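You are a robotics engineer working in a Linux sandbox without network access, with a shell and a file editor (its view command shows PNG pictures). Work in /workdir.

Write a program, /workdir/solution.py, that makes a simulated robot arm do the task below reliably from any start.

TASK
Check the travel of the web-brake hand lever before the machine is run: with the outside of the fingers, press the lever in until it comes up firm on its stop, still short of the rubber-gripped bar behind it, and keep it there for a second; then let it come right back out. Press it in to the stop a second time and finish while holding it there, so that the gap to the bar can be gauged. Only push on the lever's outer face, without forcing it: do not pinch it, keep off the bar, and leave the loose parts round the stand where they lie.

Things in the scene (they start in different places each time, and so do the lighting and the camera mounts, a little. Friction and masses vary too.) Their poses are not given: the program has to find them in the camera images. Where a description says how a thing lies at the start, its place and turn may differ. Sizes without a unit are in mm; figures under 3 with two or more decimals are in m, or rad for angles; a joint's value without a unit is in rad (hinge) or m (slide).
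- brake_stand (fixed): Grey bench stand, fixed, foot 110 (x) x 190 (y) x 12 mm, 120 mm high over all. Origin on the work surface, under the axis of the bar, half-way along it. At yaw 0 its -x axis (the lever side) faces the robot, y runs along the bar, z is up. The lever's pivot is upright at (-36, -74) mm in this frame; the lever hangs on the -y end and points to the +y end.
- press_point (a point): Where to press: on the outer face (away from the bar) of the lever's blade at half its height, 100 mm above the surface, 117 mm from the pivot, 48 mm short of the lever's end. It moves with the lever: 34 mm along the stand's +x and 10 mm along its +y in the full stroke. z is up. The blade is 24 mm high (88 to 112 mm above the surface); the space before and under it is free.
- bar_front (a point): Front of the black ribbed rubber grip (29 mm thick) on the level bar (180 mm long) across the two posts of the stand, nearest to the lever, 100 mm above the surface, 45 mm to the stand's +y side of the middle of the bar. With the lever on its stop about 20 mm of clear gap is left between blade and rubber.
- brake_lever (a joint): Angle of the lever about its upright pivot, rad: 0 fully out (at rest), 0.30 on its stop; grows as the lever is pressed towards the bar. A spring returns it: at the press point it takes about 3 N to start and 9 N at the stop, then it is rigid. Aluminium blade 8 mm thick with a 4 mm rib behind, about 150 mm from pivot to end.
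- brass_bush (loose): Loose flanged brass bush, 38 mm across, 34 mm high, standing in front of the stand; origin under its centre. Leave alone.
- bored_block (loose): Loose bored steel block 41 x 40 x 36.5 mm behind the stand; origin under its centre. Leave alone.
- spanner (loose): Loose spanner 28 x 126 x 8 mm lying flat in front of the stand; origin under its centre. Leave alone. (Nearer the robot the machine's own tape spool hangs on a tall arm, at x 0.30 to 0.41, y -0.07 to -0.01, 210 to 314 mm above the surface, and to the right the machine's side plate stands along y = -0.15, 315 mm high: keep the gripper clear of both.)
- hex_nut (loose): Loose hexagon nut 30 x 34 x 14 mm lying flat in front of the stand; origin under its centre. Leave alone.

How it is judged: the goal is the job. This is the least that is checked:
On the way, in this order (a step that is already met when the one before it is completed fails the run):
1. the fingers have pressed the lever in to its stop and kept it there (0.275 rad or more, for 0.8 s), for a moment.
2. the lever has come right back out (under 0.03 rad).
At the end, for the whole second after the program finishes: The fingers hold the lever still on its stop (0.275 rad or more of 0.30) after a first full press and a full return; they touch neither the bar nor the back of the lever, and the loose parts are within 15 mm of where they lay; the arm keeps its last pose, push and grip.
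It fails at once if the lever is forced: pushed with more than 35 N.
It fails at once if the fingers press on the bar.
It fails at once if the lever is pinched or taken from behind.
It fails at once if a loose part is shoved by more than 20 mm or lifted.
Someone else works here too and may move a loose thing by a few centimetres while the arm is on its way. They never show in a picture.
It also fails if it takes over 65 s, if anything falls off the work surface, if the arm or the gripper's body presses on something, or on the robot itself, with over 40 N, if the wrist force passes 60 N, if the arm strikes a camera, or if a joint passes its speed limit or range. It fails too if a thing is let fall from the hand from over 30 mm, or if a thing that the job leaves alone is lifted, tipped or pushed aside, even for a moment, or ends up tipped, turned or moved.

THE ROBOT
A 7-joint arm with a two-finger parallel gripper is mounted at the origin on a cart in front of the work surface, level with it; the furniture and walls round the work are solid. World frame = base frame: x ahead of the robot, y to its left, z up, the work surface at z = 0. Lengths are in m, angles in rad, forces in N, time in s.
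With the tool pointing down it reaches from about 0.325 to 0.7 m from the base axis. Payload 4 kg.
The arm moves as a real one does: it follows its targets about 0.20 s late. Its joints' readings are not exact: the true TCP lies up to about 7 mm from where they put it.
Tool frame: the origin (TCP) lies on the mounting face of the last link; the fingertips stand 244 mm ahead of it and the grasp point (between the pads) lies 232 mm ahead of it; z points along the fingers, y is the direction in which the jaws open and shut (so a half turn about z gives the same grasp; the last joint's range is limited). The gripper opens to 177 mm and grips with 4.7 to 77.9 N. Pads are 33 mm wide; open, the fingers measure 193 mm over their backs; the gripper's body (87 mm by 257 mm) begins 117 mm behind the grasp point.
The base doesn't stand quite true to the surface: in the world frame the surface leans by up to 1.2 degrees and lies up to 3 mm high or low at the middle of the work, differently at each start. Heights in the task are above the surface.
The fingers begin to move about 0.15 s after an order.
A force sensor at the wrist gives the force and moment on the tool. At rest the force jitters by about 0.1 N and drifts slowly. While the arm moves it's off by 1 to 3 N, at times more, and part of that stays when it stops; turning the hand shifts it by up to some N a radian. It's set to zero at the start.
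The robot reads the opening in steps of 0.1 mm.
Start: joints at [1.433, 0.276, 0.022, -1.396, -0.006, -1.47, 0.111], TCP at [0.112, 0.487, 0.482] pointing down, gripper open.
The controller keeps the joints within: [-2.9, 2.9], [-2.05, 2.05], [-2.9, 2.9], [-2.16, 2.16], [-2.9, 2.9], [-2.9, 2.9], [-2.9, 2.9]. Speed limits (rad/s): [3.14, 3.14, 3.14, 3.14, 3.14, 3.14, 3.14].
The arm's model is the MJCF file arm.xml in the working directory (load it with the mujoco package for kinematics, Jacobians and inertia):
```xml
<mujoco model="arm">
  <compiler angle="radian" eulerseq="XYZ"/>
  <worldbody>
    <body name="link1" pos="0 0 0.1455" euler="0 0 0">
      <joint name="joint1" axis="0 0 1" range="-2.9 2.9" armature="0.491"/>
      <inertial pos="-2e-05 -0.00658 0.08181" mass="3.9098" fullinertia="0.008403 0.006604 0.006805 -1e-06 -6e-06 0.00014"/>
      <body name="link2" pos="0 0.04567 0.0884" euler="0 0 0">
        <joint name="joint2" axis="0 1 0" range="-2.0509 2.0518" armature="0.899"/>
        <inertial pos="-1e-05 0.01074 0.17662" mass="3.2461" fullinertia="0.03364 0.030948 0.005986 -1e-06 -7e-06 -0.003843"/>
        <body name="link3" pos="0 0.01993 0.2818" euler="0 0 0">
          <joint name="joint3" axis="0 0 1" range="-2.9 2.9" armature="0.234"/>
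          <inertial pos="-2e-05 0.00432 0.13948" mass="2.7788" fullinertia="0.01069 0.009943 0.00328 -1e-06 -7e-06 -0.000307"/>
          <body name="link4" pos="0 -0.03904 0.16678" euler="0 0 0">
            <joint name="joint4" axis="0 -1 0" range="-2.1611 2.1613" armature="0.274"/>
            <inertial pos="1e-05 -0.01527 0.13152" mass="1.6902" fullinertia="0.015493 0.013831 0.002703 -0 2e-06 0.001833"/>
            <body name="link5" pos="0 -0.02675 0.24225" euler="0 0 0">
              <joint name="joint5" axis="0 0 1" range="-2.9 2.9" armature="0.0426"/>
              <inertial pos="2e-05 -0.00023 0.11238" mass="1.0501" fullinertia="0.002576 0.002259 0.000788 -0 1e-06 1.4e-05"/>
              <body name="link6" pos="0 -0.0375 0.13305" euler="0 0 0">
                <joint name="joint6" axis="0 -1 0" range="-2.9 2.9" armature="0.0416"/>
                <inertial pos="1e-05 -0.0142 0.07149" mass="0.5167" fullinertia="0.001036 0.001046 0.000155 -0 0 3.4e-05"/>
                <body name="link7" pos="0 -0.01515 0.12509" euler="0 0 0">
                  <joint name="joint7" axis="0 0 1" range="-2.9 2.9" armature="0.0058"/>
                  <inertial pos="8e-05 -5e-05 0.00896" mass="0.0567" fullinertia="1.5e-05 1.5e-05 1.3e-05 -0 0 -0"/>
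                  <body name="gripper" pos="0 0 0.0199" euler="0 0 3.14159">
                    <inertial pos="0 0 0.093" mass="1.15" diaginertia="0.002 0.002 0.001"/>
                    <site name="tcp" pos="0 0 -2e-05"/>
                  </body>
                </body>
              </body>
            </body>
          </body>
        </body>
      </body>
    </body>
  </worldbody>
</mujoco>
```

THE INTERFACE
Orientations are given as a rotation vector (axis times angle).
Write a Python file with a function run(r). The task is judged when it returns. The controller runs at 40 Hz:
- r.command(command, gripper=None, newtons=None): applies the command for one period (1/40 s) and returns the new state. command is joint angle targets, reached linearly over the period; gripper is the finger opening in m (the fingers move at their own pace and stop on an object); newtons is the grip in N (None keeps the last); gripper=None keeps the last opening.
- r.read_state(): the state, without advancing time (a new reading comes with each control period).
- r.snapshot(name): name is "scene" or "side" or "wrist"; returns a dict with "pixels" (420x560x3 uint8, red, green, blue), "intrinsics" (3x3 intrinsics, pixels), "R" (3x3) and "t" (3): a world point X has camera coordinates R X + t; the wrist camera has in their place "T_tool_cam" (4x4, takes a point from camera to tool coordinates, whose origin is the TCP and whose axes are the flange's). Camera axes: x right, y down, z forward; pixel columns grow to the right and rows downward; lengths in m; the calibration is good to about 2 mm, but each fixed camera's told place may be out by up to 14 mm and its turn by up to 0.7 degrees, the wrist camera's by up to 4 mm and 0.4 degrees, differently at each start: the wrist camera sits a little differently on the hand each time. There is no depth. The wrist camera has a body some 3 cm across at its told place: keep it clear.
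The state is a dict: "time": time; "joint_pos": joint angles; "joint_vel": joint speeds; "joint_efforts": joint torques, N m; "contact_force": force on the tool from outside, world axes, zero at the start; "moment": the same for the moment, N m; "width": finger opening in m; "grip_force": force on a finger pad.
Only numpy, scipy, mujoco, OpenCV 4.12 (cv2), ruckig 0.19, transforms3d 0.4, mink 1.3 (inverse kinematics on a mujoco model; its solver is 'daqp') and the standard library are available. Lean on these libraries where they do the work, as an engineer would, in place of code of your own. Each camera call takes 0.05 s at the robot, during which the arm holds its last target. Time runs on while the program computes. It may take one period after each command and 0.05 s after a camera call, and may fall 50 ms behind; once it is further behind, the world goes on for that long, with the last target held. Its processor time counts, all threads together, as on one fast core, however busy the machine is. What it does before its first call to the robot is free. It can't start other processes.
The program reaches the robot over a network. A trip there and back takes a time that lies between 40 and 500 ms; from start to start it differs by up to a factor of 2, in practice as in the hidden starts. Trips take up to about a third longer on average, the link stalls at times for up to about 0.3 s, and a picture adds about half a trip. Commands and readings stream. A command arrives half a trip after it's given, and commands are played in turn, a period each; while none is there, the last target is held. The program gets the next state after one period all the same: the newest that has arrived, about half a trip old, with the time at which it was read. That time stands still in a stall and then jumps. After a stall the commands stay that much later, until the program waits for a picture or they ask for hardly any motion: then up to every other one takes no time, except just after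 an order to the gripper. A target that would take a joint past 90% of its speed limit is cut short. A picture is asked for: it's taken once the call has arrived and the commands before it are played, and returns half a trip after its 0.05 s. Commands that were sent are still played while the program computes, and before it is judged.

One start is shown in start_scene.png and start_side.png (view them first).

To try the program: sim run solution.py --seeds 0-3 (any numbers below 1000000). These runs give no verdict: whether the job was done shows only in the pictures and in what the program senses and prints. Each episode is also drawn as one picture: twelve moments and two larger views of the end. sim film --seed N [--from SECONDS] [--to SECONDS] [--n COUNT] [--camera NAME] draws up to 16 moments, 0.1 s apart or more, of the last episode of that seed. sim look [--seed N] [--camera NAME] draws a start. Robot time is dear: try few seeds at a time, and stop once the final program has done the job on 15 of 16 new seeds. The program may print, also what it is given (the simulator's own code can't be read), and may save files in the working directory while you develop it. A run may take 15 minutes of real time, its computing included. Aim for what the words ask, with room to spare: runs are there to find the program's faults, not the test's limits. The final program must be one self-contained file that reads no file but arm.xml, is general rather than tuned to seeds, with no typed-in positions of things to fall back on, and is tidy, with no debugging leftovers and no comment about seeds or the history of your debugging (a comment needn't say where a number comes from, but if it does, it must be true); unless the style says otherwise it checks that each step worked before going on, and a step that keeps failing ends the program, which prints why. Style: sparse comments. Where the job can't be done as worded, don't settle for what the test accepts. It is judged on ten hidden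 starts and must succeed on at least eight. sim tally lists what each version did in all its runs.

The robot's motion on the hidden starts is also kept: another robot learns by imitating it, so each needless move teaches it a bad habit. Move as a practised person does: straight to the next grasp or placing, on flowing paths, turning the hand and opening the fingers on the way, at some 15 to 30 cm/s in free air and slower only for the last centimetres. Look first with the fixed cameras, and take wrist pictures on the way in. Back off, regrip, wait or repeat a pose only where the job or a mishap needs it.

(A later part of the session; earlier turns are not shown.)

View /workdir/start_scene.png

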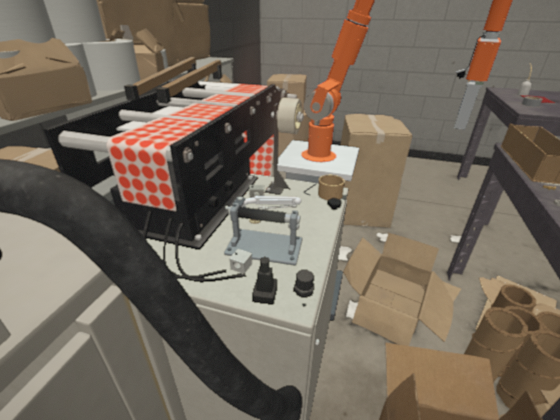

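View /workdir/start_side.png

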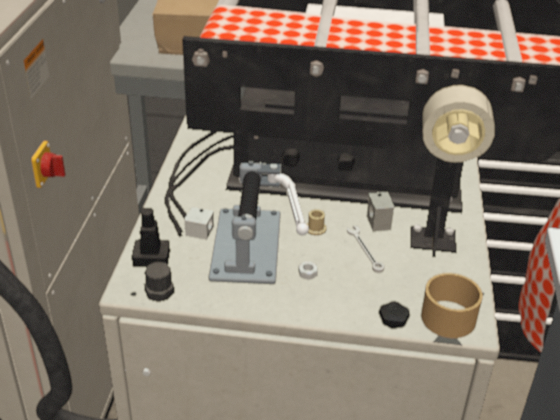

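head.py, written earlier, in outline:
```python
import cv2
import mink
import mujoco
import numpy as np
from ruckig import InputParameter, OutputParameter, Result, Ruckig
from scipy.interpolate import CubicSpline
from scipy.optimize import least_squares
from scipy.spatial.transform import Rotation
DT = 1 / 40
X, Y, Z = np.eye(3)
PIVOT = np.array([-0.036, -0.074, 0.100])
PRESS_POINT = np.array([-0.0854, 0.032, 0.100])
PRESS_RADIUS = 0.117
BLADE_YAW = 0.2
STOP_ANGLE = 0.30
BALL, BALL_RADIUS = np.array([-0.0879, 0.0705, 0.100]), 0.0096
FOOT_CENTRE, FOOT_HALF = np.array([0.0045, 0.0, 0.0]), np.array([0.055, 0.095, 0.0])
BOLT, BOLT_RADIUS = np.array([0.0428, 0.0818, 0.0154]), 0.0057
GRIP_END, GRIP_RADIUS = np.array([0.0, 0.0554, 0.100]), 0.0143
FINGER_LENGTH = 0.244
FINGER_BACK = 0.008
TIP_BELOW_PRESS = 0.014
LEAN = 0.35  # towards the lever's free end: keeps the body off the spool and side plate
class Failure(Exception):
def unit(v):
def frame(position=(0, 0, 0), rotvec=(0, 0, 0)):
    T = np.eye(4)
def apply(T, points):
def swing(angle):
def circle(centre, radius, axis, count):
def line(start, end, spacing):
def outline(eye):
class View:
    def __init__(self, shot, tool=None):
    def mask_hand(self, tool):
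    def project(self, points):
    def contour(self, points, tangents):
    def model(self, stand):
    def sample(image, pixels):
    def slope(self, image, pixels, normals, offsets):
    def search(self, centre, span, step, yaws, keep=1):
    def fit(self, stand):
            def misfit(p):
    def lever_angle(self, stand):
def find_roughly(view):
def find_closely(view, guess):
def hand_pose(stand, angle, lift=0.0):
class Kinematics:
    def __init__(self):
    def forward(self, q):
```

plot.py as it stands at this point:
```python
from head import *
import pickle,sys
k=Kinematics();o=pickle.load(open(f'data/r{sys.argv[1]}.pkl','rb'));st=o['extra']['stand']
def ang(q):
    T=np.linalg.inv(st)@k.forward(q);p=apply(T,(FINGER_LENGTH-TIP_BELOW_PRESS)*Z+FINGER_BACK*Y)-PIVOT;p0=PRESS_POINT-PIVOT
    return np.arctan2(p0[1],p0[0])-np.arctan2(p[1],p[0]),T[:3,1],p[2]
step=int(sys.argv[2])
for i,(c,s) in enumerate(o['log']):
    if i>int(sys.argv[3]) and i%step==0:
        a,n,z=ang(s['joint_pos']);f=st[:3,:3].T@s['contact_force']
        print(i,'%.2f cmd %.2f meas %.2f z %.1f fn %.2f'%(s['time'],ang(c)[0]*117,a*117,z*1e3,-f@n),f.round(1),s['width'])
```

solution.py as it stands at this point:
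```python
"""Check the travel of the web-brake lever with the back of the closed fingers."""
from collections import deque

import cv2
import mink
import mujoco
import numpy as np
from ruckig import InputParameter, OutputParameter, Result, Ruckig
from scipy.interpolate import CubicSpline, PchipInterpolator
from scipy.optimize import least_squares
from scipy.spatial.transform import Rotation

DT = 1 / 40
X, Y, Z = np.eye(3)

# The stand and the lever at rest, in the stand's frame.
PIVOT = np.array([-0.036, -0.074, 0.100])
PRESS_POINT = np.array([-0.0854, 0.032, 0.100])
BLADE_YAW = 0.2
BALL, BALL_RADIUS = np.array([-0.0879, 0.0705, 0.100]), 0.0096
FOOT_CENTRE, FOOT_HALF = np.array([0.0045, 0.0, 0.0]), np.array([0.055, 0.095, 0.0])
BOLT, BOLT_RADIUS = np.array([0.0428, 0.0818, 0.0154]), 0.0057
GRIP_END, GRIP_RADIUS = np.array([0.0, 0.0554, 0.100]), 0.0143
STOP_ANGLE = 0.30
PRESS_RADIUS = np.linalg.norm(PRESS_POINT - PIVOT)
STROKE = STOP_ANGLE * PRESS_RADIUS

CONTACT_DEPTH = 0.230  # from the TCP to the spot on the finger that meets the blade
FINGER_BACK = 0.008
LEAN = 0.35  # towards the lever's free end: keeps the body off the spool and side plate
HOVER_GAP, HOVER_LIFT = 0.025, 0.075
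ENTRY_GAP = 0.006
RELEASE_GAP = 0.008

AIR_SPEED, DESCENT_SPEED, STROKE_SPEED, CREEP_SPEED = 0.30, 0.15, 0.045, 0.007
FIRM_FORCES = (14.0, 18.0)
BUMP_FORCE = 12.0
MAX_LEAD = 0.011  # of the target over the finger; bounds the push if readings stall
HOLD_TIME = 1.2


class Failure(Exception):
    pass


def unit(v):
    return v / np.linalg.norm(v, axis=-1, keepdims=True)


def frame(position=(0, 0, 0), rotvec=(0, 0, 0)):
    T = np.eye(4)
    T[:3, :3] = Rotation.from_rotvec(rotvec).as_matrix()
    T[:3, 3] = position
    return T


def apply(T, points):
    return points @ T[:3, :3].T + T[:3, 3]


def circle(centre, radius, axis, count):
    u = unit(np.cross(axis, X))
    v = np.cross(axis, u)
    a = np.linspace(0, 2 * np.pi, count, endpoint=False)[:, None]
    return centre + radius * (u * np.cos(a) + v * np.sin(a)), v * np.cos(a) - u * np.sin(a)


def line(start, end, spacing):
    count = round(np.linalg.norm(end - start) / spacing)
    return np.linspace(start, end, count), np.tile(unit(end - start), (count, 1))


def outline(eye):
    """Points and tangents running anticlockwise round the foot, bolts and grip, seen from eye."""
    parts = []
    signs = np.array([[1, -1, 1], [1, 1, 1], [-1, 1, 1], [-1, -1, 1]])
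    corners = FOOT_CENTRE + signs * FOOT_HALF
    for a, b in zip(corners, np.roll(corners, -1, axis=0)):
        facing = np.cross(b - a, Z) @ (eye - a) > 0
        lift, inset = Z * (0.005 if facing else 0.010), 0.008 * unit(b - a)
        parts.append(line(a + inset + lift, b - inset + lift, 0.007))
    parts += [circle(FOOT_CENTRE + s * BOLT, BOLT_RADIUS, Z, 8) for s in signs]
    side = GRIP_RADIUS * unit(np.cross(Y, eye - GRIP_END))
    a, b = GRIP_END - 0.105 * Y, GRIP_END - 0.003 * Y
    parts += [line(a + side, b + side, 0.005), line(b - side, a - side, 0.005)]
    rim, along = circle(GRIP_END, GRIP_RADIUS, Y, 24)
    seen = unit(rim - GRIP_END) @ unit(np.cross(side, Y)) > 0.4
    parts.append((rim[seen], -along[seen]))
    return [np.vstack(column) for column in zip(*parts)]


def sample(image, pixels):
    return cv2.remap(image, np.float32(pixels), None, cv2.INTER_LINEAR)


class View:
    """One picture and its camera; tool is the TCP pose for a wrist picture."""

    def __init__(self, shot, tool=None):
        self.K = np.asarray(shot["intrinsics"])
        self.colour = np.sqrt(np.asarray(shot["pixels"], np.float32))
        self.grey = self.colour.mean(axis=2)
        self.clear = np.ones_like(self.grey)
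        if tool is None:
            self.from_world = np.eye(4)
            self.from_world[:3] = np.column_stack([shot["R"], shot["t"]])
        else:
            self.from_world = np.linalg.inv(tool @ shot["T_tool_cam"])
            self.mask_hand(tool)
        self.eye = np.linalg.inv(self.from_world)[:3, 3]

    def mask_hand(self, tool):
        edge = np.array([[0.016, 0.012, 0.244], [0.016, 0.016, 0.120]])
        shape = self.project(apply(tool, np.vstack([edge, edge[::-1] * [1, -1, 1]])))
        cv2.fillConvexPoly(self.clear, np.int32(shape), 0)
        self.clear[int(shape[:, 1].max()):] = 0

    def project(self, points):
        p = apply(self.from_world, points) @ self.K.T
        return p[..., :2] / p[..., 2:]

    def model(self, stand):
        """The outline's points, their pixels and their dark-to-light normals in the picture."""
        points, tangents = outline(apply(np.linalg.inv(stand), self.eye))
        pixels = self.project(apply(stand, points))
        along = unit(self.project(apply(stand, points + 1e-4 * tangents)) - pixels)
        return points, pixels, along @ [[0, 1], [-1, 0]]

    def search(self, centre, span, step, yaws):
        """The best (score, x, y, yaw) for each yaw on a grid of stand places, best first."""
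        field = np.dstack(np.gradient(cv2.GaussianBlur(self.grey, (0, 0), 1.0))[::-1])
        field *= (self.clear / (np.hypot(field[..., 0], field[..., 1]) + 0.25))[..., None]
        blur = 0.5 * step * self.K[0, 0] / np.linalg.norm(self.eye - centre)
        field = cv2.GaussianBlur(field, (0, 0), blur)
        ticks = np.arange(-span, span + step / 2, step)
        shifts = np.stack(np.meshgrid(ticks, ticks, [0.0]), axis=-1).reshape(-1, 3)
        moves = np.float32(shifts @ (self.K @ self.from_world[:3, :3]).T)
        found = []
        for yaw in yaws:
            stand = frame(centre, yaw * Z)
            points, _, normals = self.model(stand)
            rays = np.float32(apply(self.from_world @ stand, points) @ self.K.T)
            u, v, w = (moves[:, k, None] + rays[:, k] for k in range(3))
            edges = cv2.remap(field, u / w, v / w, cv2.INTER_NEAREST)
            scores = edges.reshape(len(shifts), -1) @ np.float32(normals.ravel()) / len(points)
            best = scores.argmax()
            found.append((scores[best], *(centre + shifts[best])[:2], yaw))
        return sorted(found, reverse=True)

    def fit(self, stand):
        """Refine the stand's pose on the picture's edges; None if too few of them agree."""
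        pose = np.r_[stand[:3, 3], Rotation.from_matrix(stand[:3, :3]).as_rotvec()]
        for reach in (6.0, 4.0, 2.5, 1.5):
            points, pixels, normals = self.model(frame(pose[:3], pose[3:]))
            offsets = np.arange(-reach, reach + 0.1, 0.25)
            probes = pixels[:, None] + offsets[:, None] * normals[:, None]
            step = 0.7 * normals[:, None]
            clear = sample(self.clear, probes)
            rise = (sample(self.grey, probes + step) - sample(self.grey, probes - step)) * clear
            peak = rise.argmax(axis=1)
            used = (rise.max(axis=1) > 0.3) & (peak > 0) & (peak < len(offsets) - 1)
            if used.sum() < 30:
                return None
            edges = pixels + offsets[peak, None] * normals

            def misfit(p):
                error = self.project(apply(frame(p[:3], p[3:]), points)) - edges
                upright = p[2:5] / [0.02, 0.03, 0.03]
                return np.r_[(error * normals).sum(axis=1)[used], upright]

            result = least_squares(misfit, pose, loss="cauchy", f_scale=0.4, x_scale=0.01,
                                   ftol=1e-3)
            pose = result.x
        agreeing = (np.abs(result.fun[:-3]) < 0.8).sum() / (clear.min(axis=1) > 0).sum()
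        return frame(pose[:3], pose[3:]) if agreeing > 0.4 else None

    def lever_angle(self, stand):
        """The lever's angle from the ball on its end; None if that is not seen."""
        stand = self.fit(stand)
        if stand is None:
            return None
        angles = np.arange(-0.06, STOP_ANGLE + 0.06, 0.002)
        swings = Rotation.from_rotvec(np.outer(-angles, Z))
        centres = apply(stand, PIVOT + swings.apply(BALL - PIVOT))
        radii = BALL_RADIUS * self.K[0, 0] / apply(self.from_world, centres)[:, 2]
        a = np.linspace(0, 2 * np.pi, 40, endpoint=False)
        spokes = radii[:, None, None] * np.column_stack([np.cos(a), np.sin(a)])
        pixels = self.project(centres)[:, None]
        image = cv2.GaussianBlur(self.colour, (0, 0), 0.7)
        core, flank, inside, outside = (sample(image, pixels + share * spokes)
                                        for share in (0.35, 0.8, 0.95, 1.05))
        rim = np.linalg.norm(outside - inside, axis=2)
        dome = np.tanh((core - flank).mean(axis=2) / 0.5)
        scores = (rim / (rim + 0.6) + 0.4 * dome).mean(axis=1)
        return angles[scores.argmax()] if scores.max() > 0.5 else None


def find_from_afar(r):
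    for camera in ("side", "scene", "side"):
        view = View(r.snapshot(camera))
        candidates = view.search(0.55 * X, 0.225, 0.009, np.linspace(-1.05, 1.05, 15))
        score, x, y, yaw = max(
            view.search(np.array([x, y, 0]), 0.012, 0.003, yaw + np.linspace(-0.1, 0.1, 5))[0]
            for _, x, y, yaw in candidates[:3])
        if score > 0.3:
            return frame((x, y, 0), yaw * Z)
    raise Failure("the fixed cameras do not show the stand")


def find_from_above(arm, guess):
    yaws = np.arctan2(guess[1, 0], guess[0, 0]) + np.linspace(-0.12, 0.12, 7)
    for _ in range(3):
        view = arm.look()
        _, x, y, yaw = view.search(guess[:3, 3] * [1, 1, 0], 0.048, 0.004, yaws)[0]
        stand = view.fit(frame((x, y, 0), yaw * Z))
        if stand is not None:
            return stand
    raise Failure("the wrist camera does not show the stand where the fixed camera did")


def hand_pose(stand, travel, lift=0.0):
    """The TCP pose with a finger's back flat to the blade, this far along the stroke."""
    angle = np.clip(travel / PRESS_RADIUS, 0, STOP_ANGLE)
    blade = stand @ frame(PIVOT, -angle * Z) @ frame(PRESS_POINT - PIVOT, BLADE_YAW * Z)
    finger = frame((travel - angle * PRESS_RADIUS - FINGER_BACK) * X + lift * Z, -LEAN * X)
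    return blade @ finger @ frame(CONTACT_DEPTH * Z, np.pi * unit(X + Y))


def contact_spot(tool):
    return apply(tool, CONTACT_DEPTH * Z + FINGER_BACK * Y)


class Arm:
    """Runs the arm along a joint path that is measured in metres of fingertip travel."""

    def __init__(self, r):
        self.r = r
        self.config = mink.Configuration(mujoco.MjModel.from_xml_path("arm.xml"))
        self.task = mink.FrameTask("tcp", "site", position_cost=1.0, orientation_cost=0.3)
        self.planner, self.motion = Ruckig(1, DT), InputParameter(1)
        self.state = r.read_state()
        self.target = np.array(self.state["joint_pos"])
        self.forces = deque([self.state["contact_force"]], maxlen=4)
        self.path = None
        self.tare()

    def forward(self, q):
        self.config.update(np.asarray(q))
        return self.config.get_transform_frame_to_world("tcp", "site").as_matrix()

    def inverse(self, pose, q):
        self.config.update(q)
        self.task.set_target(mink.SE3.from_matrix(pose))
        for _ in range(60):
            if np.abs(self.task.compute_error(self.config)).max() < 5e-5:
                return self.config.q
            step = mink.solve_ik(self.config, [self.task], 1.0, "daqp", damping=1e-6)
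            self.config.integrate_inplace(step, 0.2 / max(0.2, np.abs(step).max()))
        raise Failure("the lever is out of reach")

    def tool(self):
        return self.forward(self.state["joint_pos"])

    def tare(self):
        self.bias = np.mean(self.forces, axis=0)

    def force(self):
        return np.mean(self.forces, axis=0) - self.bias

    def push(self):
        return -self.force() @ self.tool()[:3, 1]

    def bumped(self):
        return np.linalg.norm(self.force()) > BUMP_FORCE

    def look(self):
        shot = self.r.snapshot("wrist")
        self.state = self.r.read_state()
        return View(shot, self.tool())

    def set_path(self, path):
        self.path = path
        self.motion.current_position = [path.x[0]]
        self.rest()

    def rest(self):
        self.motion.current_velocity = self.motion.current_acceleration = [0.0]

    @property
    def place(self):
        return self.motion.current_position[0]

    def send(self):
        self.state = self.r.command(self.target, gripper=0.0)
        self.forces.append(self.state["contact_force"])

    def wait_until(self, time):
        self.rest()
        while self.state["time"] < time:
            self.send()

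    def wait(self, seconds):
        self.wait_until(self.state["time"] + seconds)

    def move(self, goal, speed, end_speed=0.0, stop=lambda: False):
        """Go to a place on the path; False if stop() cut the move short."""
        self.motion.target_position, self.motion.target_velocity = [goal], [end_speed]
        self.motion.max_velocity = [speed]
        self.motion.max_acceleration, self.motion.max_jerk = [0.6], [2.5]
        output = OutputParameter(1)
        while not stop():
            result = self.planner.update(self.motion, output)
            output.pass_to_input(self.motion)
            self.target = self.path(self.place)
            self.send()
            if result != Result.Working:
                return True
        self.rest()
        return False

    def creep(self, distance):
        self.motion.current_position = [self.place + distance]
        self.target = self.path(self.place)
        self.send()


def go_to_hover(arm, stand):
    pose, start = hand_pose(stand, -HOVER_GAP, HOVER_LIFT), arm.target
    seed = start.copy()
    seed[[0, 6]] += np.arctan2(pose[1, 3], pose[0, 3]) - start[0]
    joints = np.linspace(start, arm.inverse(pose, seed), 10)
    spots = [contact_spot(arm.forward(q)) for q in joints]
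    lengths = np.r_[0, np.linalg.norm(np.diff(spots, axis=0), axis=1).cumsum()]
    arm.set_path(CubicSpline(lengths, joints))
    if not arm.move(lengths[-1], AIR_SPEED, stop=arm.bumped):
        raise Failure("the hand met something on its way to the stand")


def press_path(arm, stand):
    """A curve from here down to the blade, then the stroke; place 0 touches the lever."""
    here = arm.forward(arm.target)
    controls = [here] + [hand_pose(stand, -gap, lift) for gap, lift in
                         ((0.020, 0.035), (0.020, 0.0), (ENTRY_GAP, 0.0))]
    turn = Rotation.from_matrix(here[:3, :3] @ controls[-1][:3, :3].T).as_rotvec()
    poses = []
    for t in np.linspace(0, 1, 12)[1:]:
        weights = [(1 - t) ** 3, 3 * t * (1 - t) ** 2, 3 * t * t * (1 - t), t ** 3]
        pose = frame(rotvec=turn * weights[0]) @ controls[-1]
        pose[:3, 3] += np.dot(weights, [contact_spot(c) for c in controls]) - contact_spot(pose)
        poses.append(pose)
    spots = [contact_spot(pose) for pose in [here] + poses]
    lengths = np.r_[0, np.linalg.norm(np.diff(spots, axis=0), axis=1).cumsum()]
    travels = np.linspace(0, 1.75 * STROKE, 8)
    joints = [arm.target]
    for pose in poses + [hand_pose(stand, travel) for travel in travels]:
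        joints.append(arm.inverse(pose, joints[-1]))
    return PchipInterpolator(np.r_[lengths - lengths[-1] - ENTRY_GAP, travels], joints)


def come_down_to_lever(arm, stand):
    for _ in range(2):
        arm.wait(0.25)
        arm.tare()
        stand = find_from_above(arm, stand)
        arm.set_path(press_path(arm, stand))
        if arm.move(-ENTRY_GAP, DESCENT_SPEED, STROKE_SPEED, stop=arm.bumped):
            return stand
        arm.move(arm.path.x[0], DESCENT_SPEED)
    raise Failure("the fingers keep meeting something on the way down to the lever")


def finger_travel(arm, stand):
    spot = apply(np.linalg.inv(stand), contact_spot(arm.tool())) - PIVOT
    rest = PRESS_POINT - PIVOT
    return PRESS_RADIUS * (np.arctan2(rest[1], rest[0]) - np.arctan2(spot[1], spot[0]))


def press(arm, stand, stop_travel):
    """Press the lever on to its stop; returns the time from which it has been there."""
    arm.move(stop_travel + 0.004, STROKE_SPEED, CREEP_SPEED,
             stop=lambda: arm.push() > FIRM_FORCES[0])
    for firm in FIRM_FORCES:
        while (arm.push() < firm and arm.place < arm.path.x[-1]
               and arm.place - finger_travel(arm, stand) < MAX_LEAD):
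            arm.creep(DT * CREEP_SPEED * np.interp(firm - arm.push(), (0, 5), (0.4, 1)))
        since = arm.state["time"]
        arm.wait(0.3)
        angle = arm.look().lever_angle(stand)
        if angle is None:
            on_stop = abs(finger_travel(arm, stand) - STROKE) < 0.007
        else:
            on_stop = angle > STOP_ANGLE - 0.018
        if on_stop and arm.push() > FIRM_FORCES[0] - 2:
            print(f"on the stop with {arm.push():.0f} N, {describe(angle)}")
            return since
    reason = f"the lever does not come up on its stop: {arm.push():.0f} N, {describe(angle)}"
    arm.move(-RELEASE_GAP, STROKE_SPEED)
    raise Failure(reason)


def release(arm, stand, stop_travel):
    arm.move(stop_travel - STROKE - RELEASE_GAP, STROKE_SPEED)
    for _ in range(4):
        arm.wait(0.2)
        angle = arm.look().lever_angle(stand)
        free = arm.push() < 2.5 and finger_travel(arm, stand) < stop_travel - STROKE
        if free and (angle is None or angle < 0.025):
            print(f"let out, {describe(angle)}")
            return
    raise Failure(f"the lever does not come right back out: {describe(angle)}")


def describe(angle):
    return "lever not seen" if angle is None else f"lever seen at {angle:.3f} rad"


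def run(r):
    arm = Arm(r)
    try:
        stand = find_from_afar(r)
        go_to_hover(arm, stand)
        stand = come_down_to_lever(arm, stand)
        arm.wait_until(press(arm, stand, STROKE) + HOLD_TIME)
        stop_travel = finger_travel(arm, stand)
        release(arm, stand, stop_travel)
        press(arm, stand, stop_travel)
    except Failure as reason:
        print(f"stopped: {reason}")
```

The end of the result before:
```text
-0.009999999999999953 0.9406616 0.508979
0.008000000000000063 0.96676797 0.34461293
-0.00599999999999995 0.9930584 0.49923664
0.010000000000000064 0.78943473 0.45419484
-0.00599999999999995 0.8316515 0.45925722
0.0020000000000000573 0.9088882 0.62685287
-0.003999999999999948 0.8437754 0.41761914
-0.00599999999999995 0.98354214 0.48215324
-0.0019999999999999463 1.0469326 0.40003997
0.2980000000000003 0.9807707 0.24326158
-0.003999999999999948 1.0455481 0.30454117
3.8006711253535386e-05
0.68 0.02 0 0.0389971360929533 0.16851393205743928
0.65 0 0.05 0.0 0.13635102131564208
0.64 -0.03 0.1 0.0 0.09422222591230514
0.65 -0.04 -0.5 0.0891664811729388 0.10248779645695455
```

```bash
cd /workdir; for s in $(seq 9 40); do sim look --seed $s --camera side >/dev/null; done; cat > t4.py <<'E'
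import solution as S,pickle,numpy as np,cv2
o=pickle.load(open('data/r0.pkl','rb'));ref=o['pics'][0][1];true=o['extra']['stand']
sift=cv2.SIFT_create(contrastThreshold=.01);g=lambda i:cv2.cvtColor(i,cv2.COLOR_RGB2GRAY)
m=np.zeros((420,560),'u1');m[130:350,80:490]=255;m[160:305,160:360]=0
k0,d0=sift.detectAndCompute(g(ref['pixels']),m)
G=np.stack(np.meshgrid(np.linspace(-.0435,.0435,5),np.linspace(-.1285,.1285,12),np.linspace(0,.115,6)),-1).reshape(-1,3)
class R:
    def snapshot(s,n):return dict(ref,pixels=s.im)
r=R();r.im=ref['pixels'];off=true[:3,3]-S.find_from_afar(r)[:3,3]
for i in range(6,46):
    im=cv2.imread(f'pics/look_{i}.png')[:,:,::-1].copy();k,d=sift.detectAndCompute(g(im),None)
    M=[a for a,b in cv2.BFMatcher().knnMatch(d0,d,k=2) if a.distance<.75*b.distance]
    H,inl=cv2.estimateAffine2D(np.float32([k[a.trainIdx].pt for a in M]),np.float32([k0[a.queryIdx].pt for a in M]),ransacReprojThreshold=2)
    r.im=cv2.warpAffine(im,H,(560,420));st=S.find_from_afar(r);st[:3,3]+=off;c=[]
    for S.LEAN in (.35,.45,.55):
        P=np.vstack([S.apply(S.hand_pose(st,tr,l),G) for tr,l in [(-.025,.075),(-.02,.02),(-.012,0),(.035,0)]])
        c.append(np.linalg.norm(np.maximum(0,np.maximum([.3,-.07,.21]-P,P-[.41,-.01,.314])),axis=1).min())
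    print(i-5,inl.sum(),st[:2,3].round(3),round(np.arctan2(st[1,0],st[0,0]),2),np.round(c,3))
E
python t4.py
```

```text
1 232 [0.681 0.019] 0.05 [0.032 0.037 0.045]
2 95 [ 0.675 -0.026] -0.4 [0.087 0.099 0.111]
3 106 [0.675 0.007] -0.1 [0.046 0.056 0.067]
4 108 [0.714 0.001] -0.4 [0.131 0.142 0.153]
5 118 [0.699 0.019] -0.3 [0.114 0.126 0.137]
6 98 [ 0.66  -0.017] -0.15 [0.029 0.041 0.053]
7 118 [ 0.681 -0.011] -0.35 [0.091 0.103 0.115]
8 96 [ 0.648 -0.002] -0.1 [0.031 0.043 0.055]
9 111 [0.693 0.004] 0.15 [0.032 0.032 0.032]
10 92 [ 0.714 -0.02 ] -0.35 [0.104 0.114 0.124]
11 58 [ 0.654 -0.008] -0.45 [0.109 0.122 0.134]
12 123 [ 0.645 -0.005] -0.35 [0.087 0.099 0.112]
13 133 [0.705 0.022] -0.3 [0.12  0.131 0.142]
14 95 [ 0.708 -0.017] 0.1 [0.044 0.044 0.044]
15 113 [0.693 0.019] -0.4 [0.136 0.148 0.159]
16 121 [ 0.666 -0.059] -0.3 [0.031 0.042 0.052]
17 144 [ 0.714 -0.023] -0.1 [0.062 0.064 0.068]
18 113 [ 0.627 -0.002] -0.4 [0.098 0.11  0.122]
19 126 [0.672 0.025] -0.4 [0.134 0.146 0.158]
20 90 [ 0.675 -0.008] -0.15 [0.044 0.055 0.066]
21 92 [ 0.69  -0.029] -0.4 [0.093 0.104 0.115]
22 111 [0.657 0.025] 0.05 [0.022 0.033 0.045]
23 84 [ 0.687 -0.014] -0.4 [0.104 0.115 0.127]
24 112 [ 0.69  -0.026] -0.2 [0.051 0.06  0.069]
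25 102 [ 0.672 -0.026] -0.2 [0.039 0.049 0.06 ]
26 120 [ 0.639 -0.005] 0.05 [0.    0.003 0.015]
27 129 [ 0.639 -0.029] -0.2 [0.028 0.04  0.052]
28 122 [0.708 0.025] -0.4 [0.148 0.16  0.171]
29 96 [ 0.642 -0.029] -0.25 [0.04  0.052 0.064]
30 131 [ 0.645 -0.011] -0.1 [0.022 0.034 0.046]
31 104 [0.654 0.025] -0.15 [0.07  0.082 0.094]
32 115 [0.669 0.013] -0.15 [0.061 0.072 0.084]
33 98 [ 0.66  -0.038] -0.4 [0.07  0.082 0.094]
34 128 [0.624 0.001] -0.05 [0.022 0.034 0.046]
35 144 [ 0.645 -0.017] -0.35 [0.075 0.087 0.1  ]
36 111 [ 0.687 -0.035] -0.2 [0.044 0.051 0.06 ]
37 97 [0.66  0.028] 0.05 [0.025 0.037 0.048]
38 118 [ 0.687 -0.011] 0.0 [0.033 0.033 0.036]
39 129 [ 0.648 -0.008] -0.2 [0.049 0.061 0.073]
40 115 [ 0.687 -0.011] -0.5 [0.13  0.143 0.155]
```

```bash
cd /workdir; python - <<'E'
s=open('solution.py').read()
a=s.index('def hand_pose');b=s.index('def contact_spot')
s=s[:a]+'''def hand_pose(stand, travel, lift=0.0):
    """The TCP pose this far along the stroke; the finger's back lies flat at the stop."""
    angle = np.clip(travel / PRESS_RADIUS, 0, STOP_ANGLE)
    spot = apply(frame(PIVOT, -angle * Z), PRESS_POINT - PIVOT) + lift * Z
    blade = stand @ frame(spot, (BLADE_YAW - STOP_ANGLE) * Z)
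    finger = frame((travel - angle * PRESS_RADIUS - FINGER_BACK) * X, -LEAN * X)
    return blade @ finger @ frame(CONTACT_DEPTH * Z, np.pi * unit(X + Y))


'''+s[b:]
s=s.replace("scores.max() > 0.5","scores.max() > 0.65")
open('solution.py','w').write(s)
E
cat > t5.py <<'E'
import solution as S,numpy as np
G=np.stack(np.meshgrid(np.linspace(-.0435,.0435,5),np.linspace(-.1285,.1285,12),np.linspace(0,.115,6)),-1).reshape(-1,3)
for x,y,yaw in [(.639,-.005,.05),(.62,-.04,.15),(.62,-.02,.1),(.62,0,.15),(.65,-.04,.15),(.62,-.05,-.1),(.65,-.05,-.5),(.72,-.05,-.5)]:
    c=[]
    for S.LEAN in (.35,.45,.55):
        P=np.vstack([S.apply(S.hand_pose(S.frame((x,y,0),(0,0,yaw)),tr,l),G) for tr,l in [(-.03,.075),(-.025,.02),(-.015,0),(.035,0)]])
        c.append(np.linalg.norm(np.maximum(0,np.maximum([.3,-.07,.21]-P,P-[.41,-.01,.314])),axis=1).min())
    print(x,y,yaw,np.round(c,3),P[:,1].min()+.15,P[:,2].min())
E
python t5.py
```

```text
0.639 -0.005 0.05 [0.038 0.051 0.063] 0.1904144252634215 0.17530342557835948
0.62 -0.04 0.15 [0.    0.    0.004] 0.1435525666416951 0.17530342557835948
0.62 -0.02 0.1 [0.012 0.024 0.036] 0.17633857412469495 0.17530342557835946
0.62 0 0.15 [0.019 0.031 0.044] 0.18355256664169511 0.17530342557835948
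0.65 -0.04 0.15 [0.    0.    0.004] 0.1435525666416951 0.17530342557835948
0.62 -0.05 -0.1 [0.025 0.037 0.049] 0.14197155589925103 0.17530342557835946
0.65 -0.05 -0.5 [0.124 0.137 0.149] 0.11259959236089767 0.17530342557835943
0.72 -0.05 -0.5 [0.166 0.178 0.19 ] 0.11259959236089767 0.17530342557835943
```

```bash
cd /workdir; python - <<'E'
s=open('solution.py').read()
def rep(a,b):
    global s
    assert a in s,a
    s=s.replace(a,b)
rep('''LEAN = 0.35  # towards the lever's free end: keeps the body off the spool and side plate
HOVER_GAP, HOVER_LIFT = 0.025, 0.075
ENTRY_GAP = 0.006
RELEASE_GAP = 0.008
''','''EDGE_LEAD = 0.005  # the finger's edge meets the slanting blade before its middle does
# Leaning and turning the hand so keeps the gripper's body off the spool and the side plate.
LEAN, MAX_HEADING = 0.4, -0.1
HOVER_GAP, HOVER_LIFT = 0.030, 0.075
DESCENT_GAP, ENTRY_GAP, RELEASE_GAP = 0.026, 0.012, 0.013
''')
rep('''    blade = stand @ frame(spot, (BLADE_YAW - STOP_ANGLE) * Z)
''','''    blade = stand @ frame(spot, min(BLADE_YAW - STOP_ANGLE, MAX_HEADING - heading(stand)) * Z)
''')
rep("((0.020, 0.035), (0.020, 0.0), (ENTRY_GAP, 0.0))","((DESCENT_GAP, HOVER_LIFT / 2), (DESCENT_GAP, 0.0), (ENTRY_GAP, 0.0))")
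rep("np.arctan2(guess[1, 0], guess[0, 0])","heading(guess)")
rep("def circle(",'''def heading(T):
    return np.arctan2(T[1, 0], T[0, 0])


def circle(''')
rep("< stop_travel - STROKE\n","< stop_travel - STROKE - EDGE_LEAD\n")
rep("; place 0 touches the lever.","; place 0 is the lever at rest.")
rep("the finger's back lies flat at the stop","the hand faces the blade on its stop")
open('solution.py','w').write(s)
E
python t5.py
cat > mk.sh <<'E'
cat solution.py > dev.py; cat >> dev.py <<'F'
EXTRA={}
_f=find_from_above
def find_from_above(a,g):
    EXTRA['stand']=_f(a,g);EXTRA['guess']=g;return EXTRA['stand']
F
cat rec.py >> dev.py
E
sh mk.sh; sim run dev.py --seeds 26,4,16 || sim run dev.py --seeds 26
```

```text
0.639 -0.005 0.05 [0.045 0.058 0.07 ] 0.18506855126728794 0.17530342557835954
0.62 -0.04 0.15 [0.    0.012 0.024] 0.1412554219710729 0.1753034255783595
0.62 -0.02 0.1 [0.024 0.036 0.048] 0.1656911234976226 0.17530342557835946
0.62 0 0.15 [0.039 0.052 0.064] 0.1812554219710729 0.1753034255783595
0.65 -0.04 0.15 [0.003 0.015 0.027] 0.1412554219710729 0.1753034255783595
0.62 -0.05 -0.1 [0.025 0.037 0.049] 0.14197155589925103 0.17530342557835946
0.65 -0.05 -0.5 [0.124 0.137 0.149] 0.11259959236089767 0.17530342557835943
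0.72 -0.05 -0.5 [0.166 0.178 0.19 ] 0.11259959236089767 0.17530342557835943
seed 26: ran (14.02 s, 0.1 s of it while the program computed)
  peaks (forces smoothed over 0.04 s; joint_speed as a share of its limit): {'wrist_N': 24.57, 'joint_speed': 0.16}
  printed:
    on the stop with 17 N, lever seen at 0.304 rad
    let out, lever seen at -0.004 rad
    on the stop with 21 N, lever seen at 0.298 rad
    rec 1
seed 4: ran (14.97 s, 0.1 s of it while the program computed)
  peaks (forces smoothed over 0.04 s; joint_speed as a share of its limit): {'wrist_N': 21.62, 'joint_speed': 0.15}
  printed:
    on the stop with 20 N, lever seen at 0.302 rad
    let out, lever seen at -0.006 rad
    on the stop with 20 N, lever seen at 0.302 rad
    rec 3
seed 16: ran (14.32 s, 0.11 s of it while the program computed)
  peaks (forces smoothed over 0.04 s; joint_speed as a share of its limit): {'wrist_N': 22.18, 'joint_speed': 0.16}
  printed:
    on the stop with 17 N, lever seen at 0.298 rad
    let out, lever seen at -0.008 rad
    on the stop with 20 N, lever seen at 0.300 rad
    rec 2
seed 4 drawn, picture: /workdir/pics/film_6_4.png
seed 16 drawn, picture: /workdir/pics/film_6_16.png
seed 26 drawn, picture: /workdir/pics/film_6_26.png
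3 run
```

```bash
cd /workdir; cat > plot.py <<'E'
from solution import *
import head,pickle,sys
k=head.Kinematics();o=pickle.load(open(f'data/r{sys.argv[1]}.pkl','rb'));st=o['extra']['stand']
def ang(q):
    T=np.linalg.inv(st)@k.forward(q);p=contact_spot(T)-PIVOT;p0=PRESS_POINT-PIVOT
    return (np.arctan2(p0[1],p0[0])-np.arctan2(p[1],p[0]))*117,T[:3,1],p[2]
step=int(sys.argv[2]);L=o['log'];print([(p[0],p[3]) for p in o['pics']],st[:3,3]-o['extra']['guess'][:3,3])
for i,(c,s) in enumerate(L):
    if i>4 and i%step==0:
        a,n,z=ang(s['joint_pos']);f=st[:3,:3].T@s['contact_force'];v=np.linalg.norm(contact_spot(k.forward(c))-contact_spot(k.forward(L[i-1][0])))*4e4
        print(i,'%.2f v %.0f cmd %.1f meas %.1f z %.1f fn %.1f'%(s['time'],v,ang(c)[0],a,z*1e3,-f@n),f.round(1))
E
python plot.py 1 6
```

View /workdir/pics/film_6_26.png

```text
[('side', 0), ('wrist', 127), ('wrist', 250), ('wrist', 348), ('wrist', 416), ('wrist', 459)] [ 0.00125674 -0.01478438  0.00327639]
6 0.41 v 33 cmd -29.1 meas -29.3 z 158.0 fn 0.1 [-0.1  0.   0. ]
12 0.57 v 116 cmd -28.0 meas -29.3 z 158.0 fn 0.3 [-0.3 -0.1  0. ]
18 0.71 v 206 cmd -25.6 meas -28.9 z 157.8 fn 0.3 [-0.4 -0.3 -0.2]
24 0.87 v 280 cmd -22.2 meas -27.4 z 155.9 fn -0.1 [ 0.1 -0.1 -0.6]
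30 1.02 v 300 cmd -18.3 meas -24.9 z 152.0 fn -0.5 [ 0.7  0.8 -1.7]
36 1.16 v 300 cmd -14.5 meas -21.7 z 146.4 fn 0.8 [-0.5  1.1 -0.5]
42 1.32 v 300 cmd -10.8 meas -17.8 z 139.5 fn 1.6 [-1.3  1.1 -1.1]
48 1.47 v 300 cmd -7.3 meas -14.0 z 132.9 fn -0.6 [ 0.7 -0.  -1.6]
54 1.62 v 300 cmd -4.2 meas -10.3 z 126.4 fn -0.3 [ 0.2 -0.3  0.4]
60 1.77 v 300 cmd -1.4 meas -6.9 z 120.1 fn 0.6 [-0.4  1.1 -0.1]
66 1.92 v 300 cmd 0.9 meas -3.7 z 114.0 fn 1.0 [-0.8  0.7 -0.8]
72 2.07 v 300 cmd 2.6 meas -0.9 z 108.1 fn 0.5 [-0.5  0.7  1.3]
78 2.22 v 300 cmd 3.2 meas 1.5 z 102.4 fn 0.9 [-0.5  2.  -0.5]
84 2.37 v 300 cmd 2.3 meas 3.1 z 96.9 fn 1.3 [-1.2  0.2 -0.1]
90 2.52 v 281 cmd -1.0 meas 3.7 z 91.6 fn 0.4 [-0.   1.8 -1.9]
96 2.66 v 209 cmd -6.6 meas 3.0 z 86.8 fn -2.8 [2.8 0.7 1.7]
102 2.82 v 119 cmd -12.6 meas -0.5 z 81.9 fn -0.2 [ 0.2 -0.4 -2.1]
108 2.97 v 35 cmd -15.9 meas -5.8 z 78.3 fn 0.2 [-0.1  0.3 -0.1]
114 3.11 v 0 cmd -16.5 meas -11.1 z 75.9 fn -1.1 [ 1.1  0.1 -0.2]
120 3.27 v 0 cmd -16.5 meas -14.7 z 74.4 fn -0.5 [ 0.5  0.2 -0.1]
126 3.41 v 0 cmd -16.5 meas -15.8 z 74.0 fn -0.3 [ 0.3 -0.1 -0.1]
132 3.75 v 24 cmd -16.6 meas -16.3 z 73.7 fn 0.1 [-0.   0.2 -0.2]
138 3.91 v 98 cmd -17.3 meas -16.3 z 73.4 fn 0.2 [-0.2  0.2  0.3]
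144 4.06 v 146 cmd -18.2 meas -16.2 z 69.5 fn -0.6 [ 0.7  0.7 -0. ]
150 4.21 v 144 cmd -17.9 meas -16.7 z 57.9 fn 0.0 [-0.1 -0.1 -0.2]
156 4.36 v 89 cmd -15.1 meas -17.4 z 39.6 fn 0.4 [-0.4 -0.   1.9]
162 4.50 v 49 cmd -10.5 meas -17.0 z 21.4 fn -0.4 [ 0.3 -0.9  0.3]
168 4.65 v 46 cmd -5.4 meas -14.6 z 8.0 fn -0.0 [ 0.1  0.6 -0. ]
174 4.81 v 44 cmd 0.4 meas -12.1 z 1.0 fn 0.0 [-0.1 -0.2 -0.3]
180 4.96 v 45 cmd 7.2 meas -5.6 z 0.2 fn 0.6 [-0.7 -0.7  0.4]
186 5.11 v 45 cmd 13.9 meas -1.4 z 0.0 fn 4.0 [-4.  -0.2  0.7]
192 5.26 v 45 cmd 20.7 meas 6.1 z -0.1 fn 4.9 [-5.  -0.3  1.8]
198 5.41 v 45 cmd 27.5 meas 12.8 z -0.2 fn 5.5 [-5.6 -0.6  2. ]
204 5.56 v 44 cmd 34.2 meas 19.0 z -0.3 fn 6.8 [-6.9 -0.9  2.3]
210 5.71 v 14 cmd 38.5 meas 25.3 z -0.4 fn 8.1 [-8.3 -1.2  1.6]
216 5.86 v 7 cmd 39.6 meas 31.0 z -0.5 fn 7.9 [-8.  -0.4  2.9]
222 6.01 v 7 cmd 40.6 meas 34.4 z -0.5 fn 8.6 [-8.7 -0.4  2.7]
228 6.15 v 6 cmd 41.7 meas 35.0 z -0.6 fn 11.1 [-11.2  -0.7   3.6]
234 6.31 v 4 cmd 42.4 meas 35.2 z -0.6 fn 13.7 [-13.7   0.1   5.2]
240 6.46 v 0 cmd 42.6 meas 35.3 z -0.6 fn 15.5 [-15.4   0.7   6.3]
246 6.61 v 0 cmd 42.6 meas 35.3 z -0.7 fn 16.9 [-16.9   1.    6.8]
252 6.95 v 0 cmd 42.6 meas 35.3 z -0.7 fn 17.4 [-17.3   1.    7.2]
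258 7.10 v 0 cmd 42.6 meas 35.3 z -0.7 fn 17.4 [-17.3   0.9   7. ]
264 7.24 v 0 cmd 42.6 meas 35.3 z -0.7 fn 17.5 [-17.4   1.    7.1]
270 7.39 v 0 cmd 42.6 meas 35.3 z -0.7 fn 17.6 [-17.5   1.    7.1]
276 7.55 v 0 cmd 42.6 meas 35.3 z -0.7 fn 17.5 [-17.4   0.8   7.1]
282 7.70 v 10 cmd 42.2 meas 35.3 z -0.7 fn 17.5 [-17.4   0.9   7.1]
288 7.85 v 44 cmd 37.5 meas 35.3 z -0.7 fn 17.4 [-17.3   1.    7.2]
294 7.99 v 45 cmd 30.8 meas 35.3 z -0.7 fn 16.3 [-16.1   1.6   7.7]
300 8.15 v 45 cmd 24.0 meas 34.4 z -0.7 fn 7.0 [-7.1 -0.6  7. ]
306 8.29 v 45 cmd 17.3 meas 29.6 z -0.6 fn 6.6 [-6.7 -0.7  6.5]
312 8.43 v 45 cmd 10.5 meas 24.2 z -0.5 fn 7.0 [-6.9  0.8  5.9]
318 8.60 v 45 cmd 3.7 meas 17.4 z -0.5 fn 5.5 [-5.4  1.1  5.5]
324 8.74 v 44 cmd -2.7 meas 11.6 z -0.4 fn 5.0 [-4.8  1.1  5.5]
330 8.89 v 42 cmd -7.8 meas 5.5 z -0.4 fn 4.0 [-3.9  1.4  4.5]
336 9.04 v 5 cmd -10.2 meas -1.1 z -0.4 fn 2.4 [-2.4 -0.2  4. ]
342 9.20 v 0 cmd -10.3 meas -5.5 z -0.9 fn 0.0 [ 0.   0.5 -0.2]
348 9.54 v 0 cmd -10.2 meas -8.6 z -0.2 fn 0.2 [-0.2  0.1  0.1]
354 9.69 v 32 cmd -8.6 meas -9.2 z -0.0 fn 0.0 [-0.   0.1  0.1]
360 9.84 v 45 cmd -3.7 meas -9.7 z -0.0 fn -0.0 [-0.  -0.1 -0.2]
366 9.99 v 45 cmd 2.5 meas -8.1 z 1.2 fn -0.0 [ 0.1  0.6 -0.2]
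372 10.13 v 45 cmd 9.3 meas -4.3 z 0.9 fn 2.8 [-2.6  1.7  1.8]
378 10.29 v 45 cmd 16.1 meas 1.0 z 0.7 fn 3.5 [-3.5 -0.1  3.7]
384 10.43 v 45 cmd 22.8 meas 8.3 z 0.5 fn 4.3 [-4.4 -0.7  4.8]
390 10.59 v 45 cmd 29.6 meas 15.3 z 0.4 fn 5.6 [-5.6 -0.3  5.7]
396 10.74 v 39 cmd 36.1 meas 21.3 z 0.4 fn 7.2 [-7.3 -0.7  5.3]
402 10.89 v 8 cmd 39.1 meas 27.4 z 0.3 fn 7.6 [-7.7 -0.9  6. ]
408 11.04 v 0 cmd 39.3 meas 32.6 z 0.2 fn 7.8 [-7.9  0.1  6. ]
414 11.19 v 0 cmd 39.3 meas 35.0 z 0.2 fn 8.6 [-8.6 -0.1  6.5]
420 11.53 v 7 cmd 40.1 meas 35.1 z 0.2 fn 10.8 [-10.8   0.    7.5]
426 11.68 v 7 cmd 41.2 meas 35.2 z 0.2 fn 11.6 [-11.6   0.3   7.8]
432 11.83 v 7 cmd 42.2 meas 35.3 z 0.1 fn 13.4 [-13.3   0.9   9.1]
438 11.98 v 6 cmd 43.2 meas 35.4 z 0.1 fn 15.5 [-15.3   1.4  10.1]
444 12.13 v 4 cmd 43.8 meas 35.5 z 0.1 fn 18.0 [-17.7   2.   11.1]
450 12.28 v 0 cmd 44.0 meas 35.6 z 0.1 fn 19.6 [-19.2   2.7  12.1]
456 12.43 v 0 cmd 44.0 meas 35.6 z 0.0 fn 20.6 [-20.2   2.9  12.5]
```

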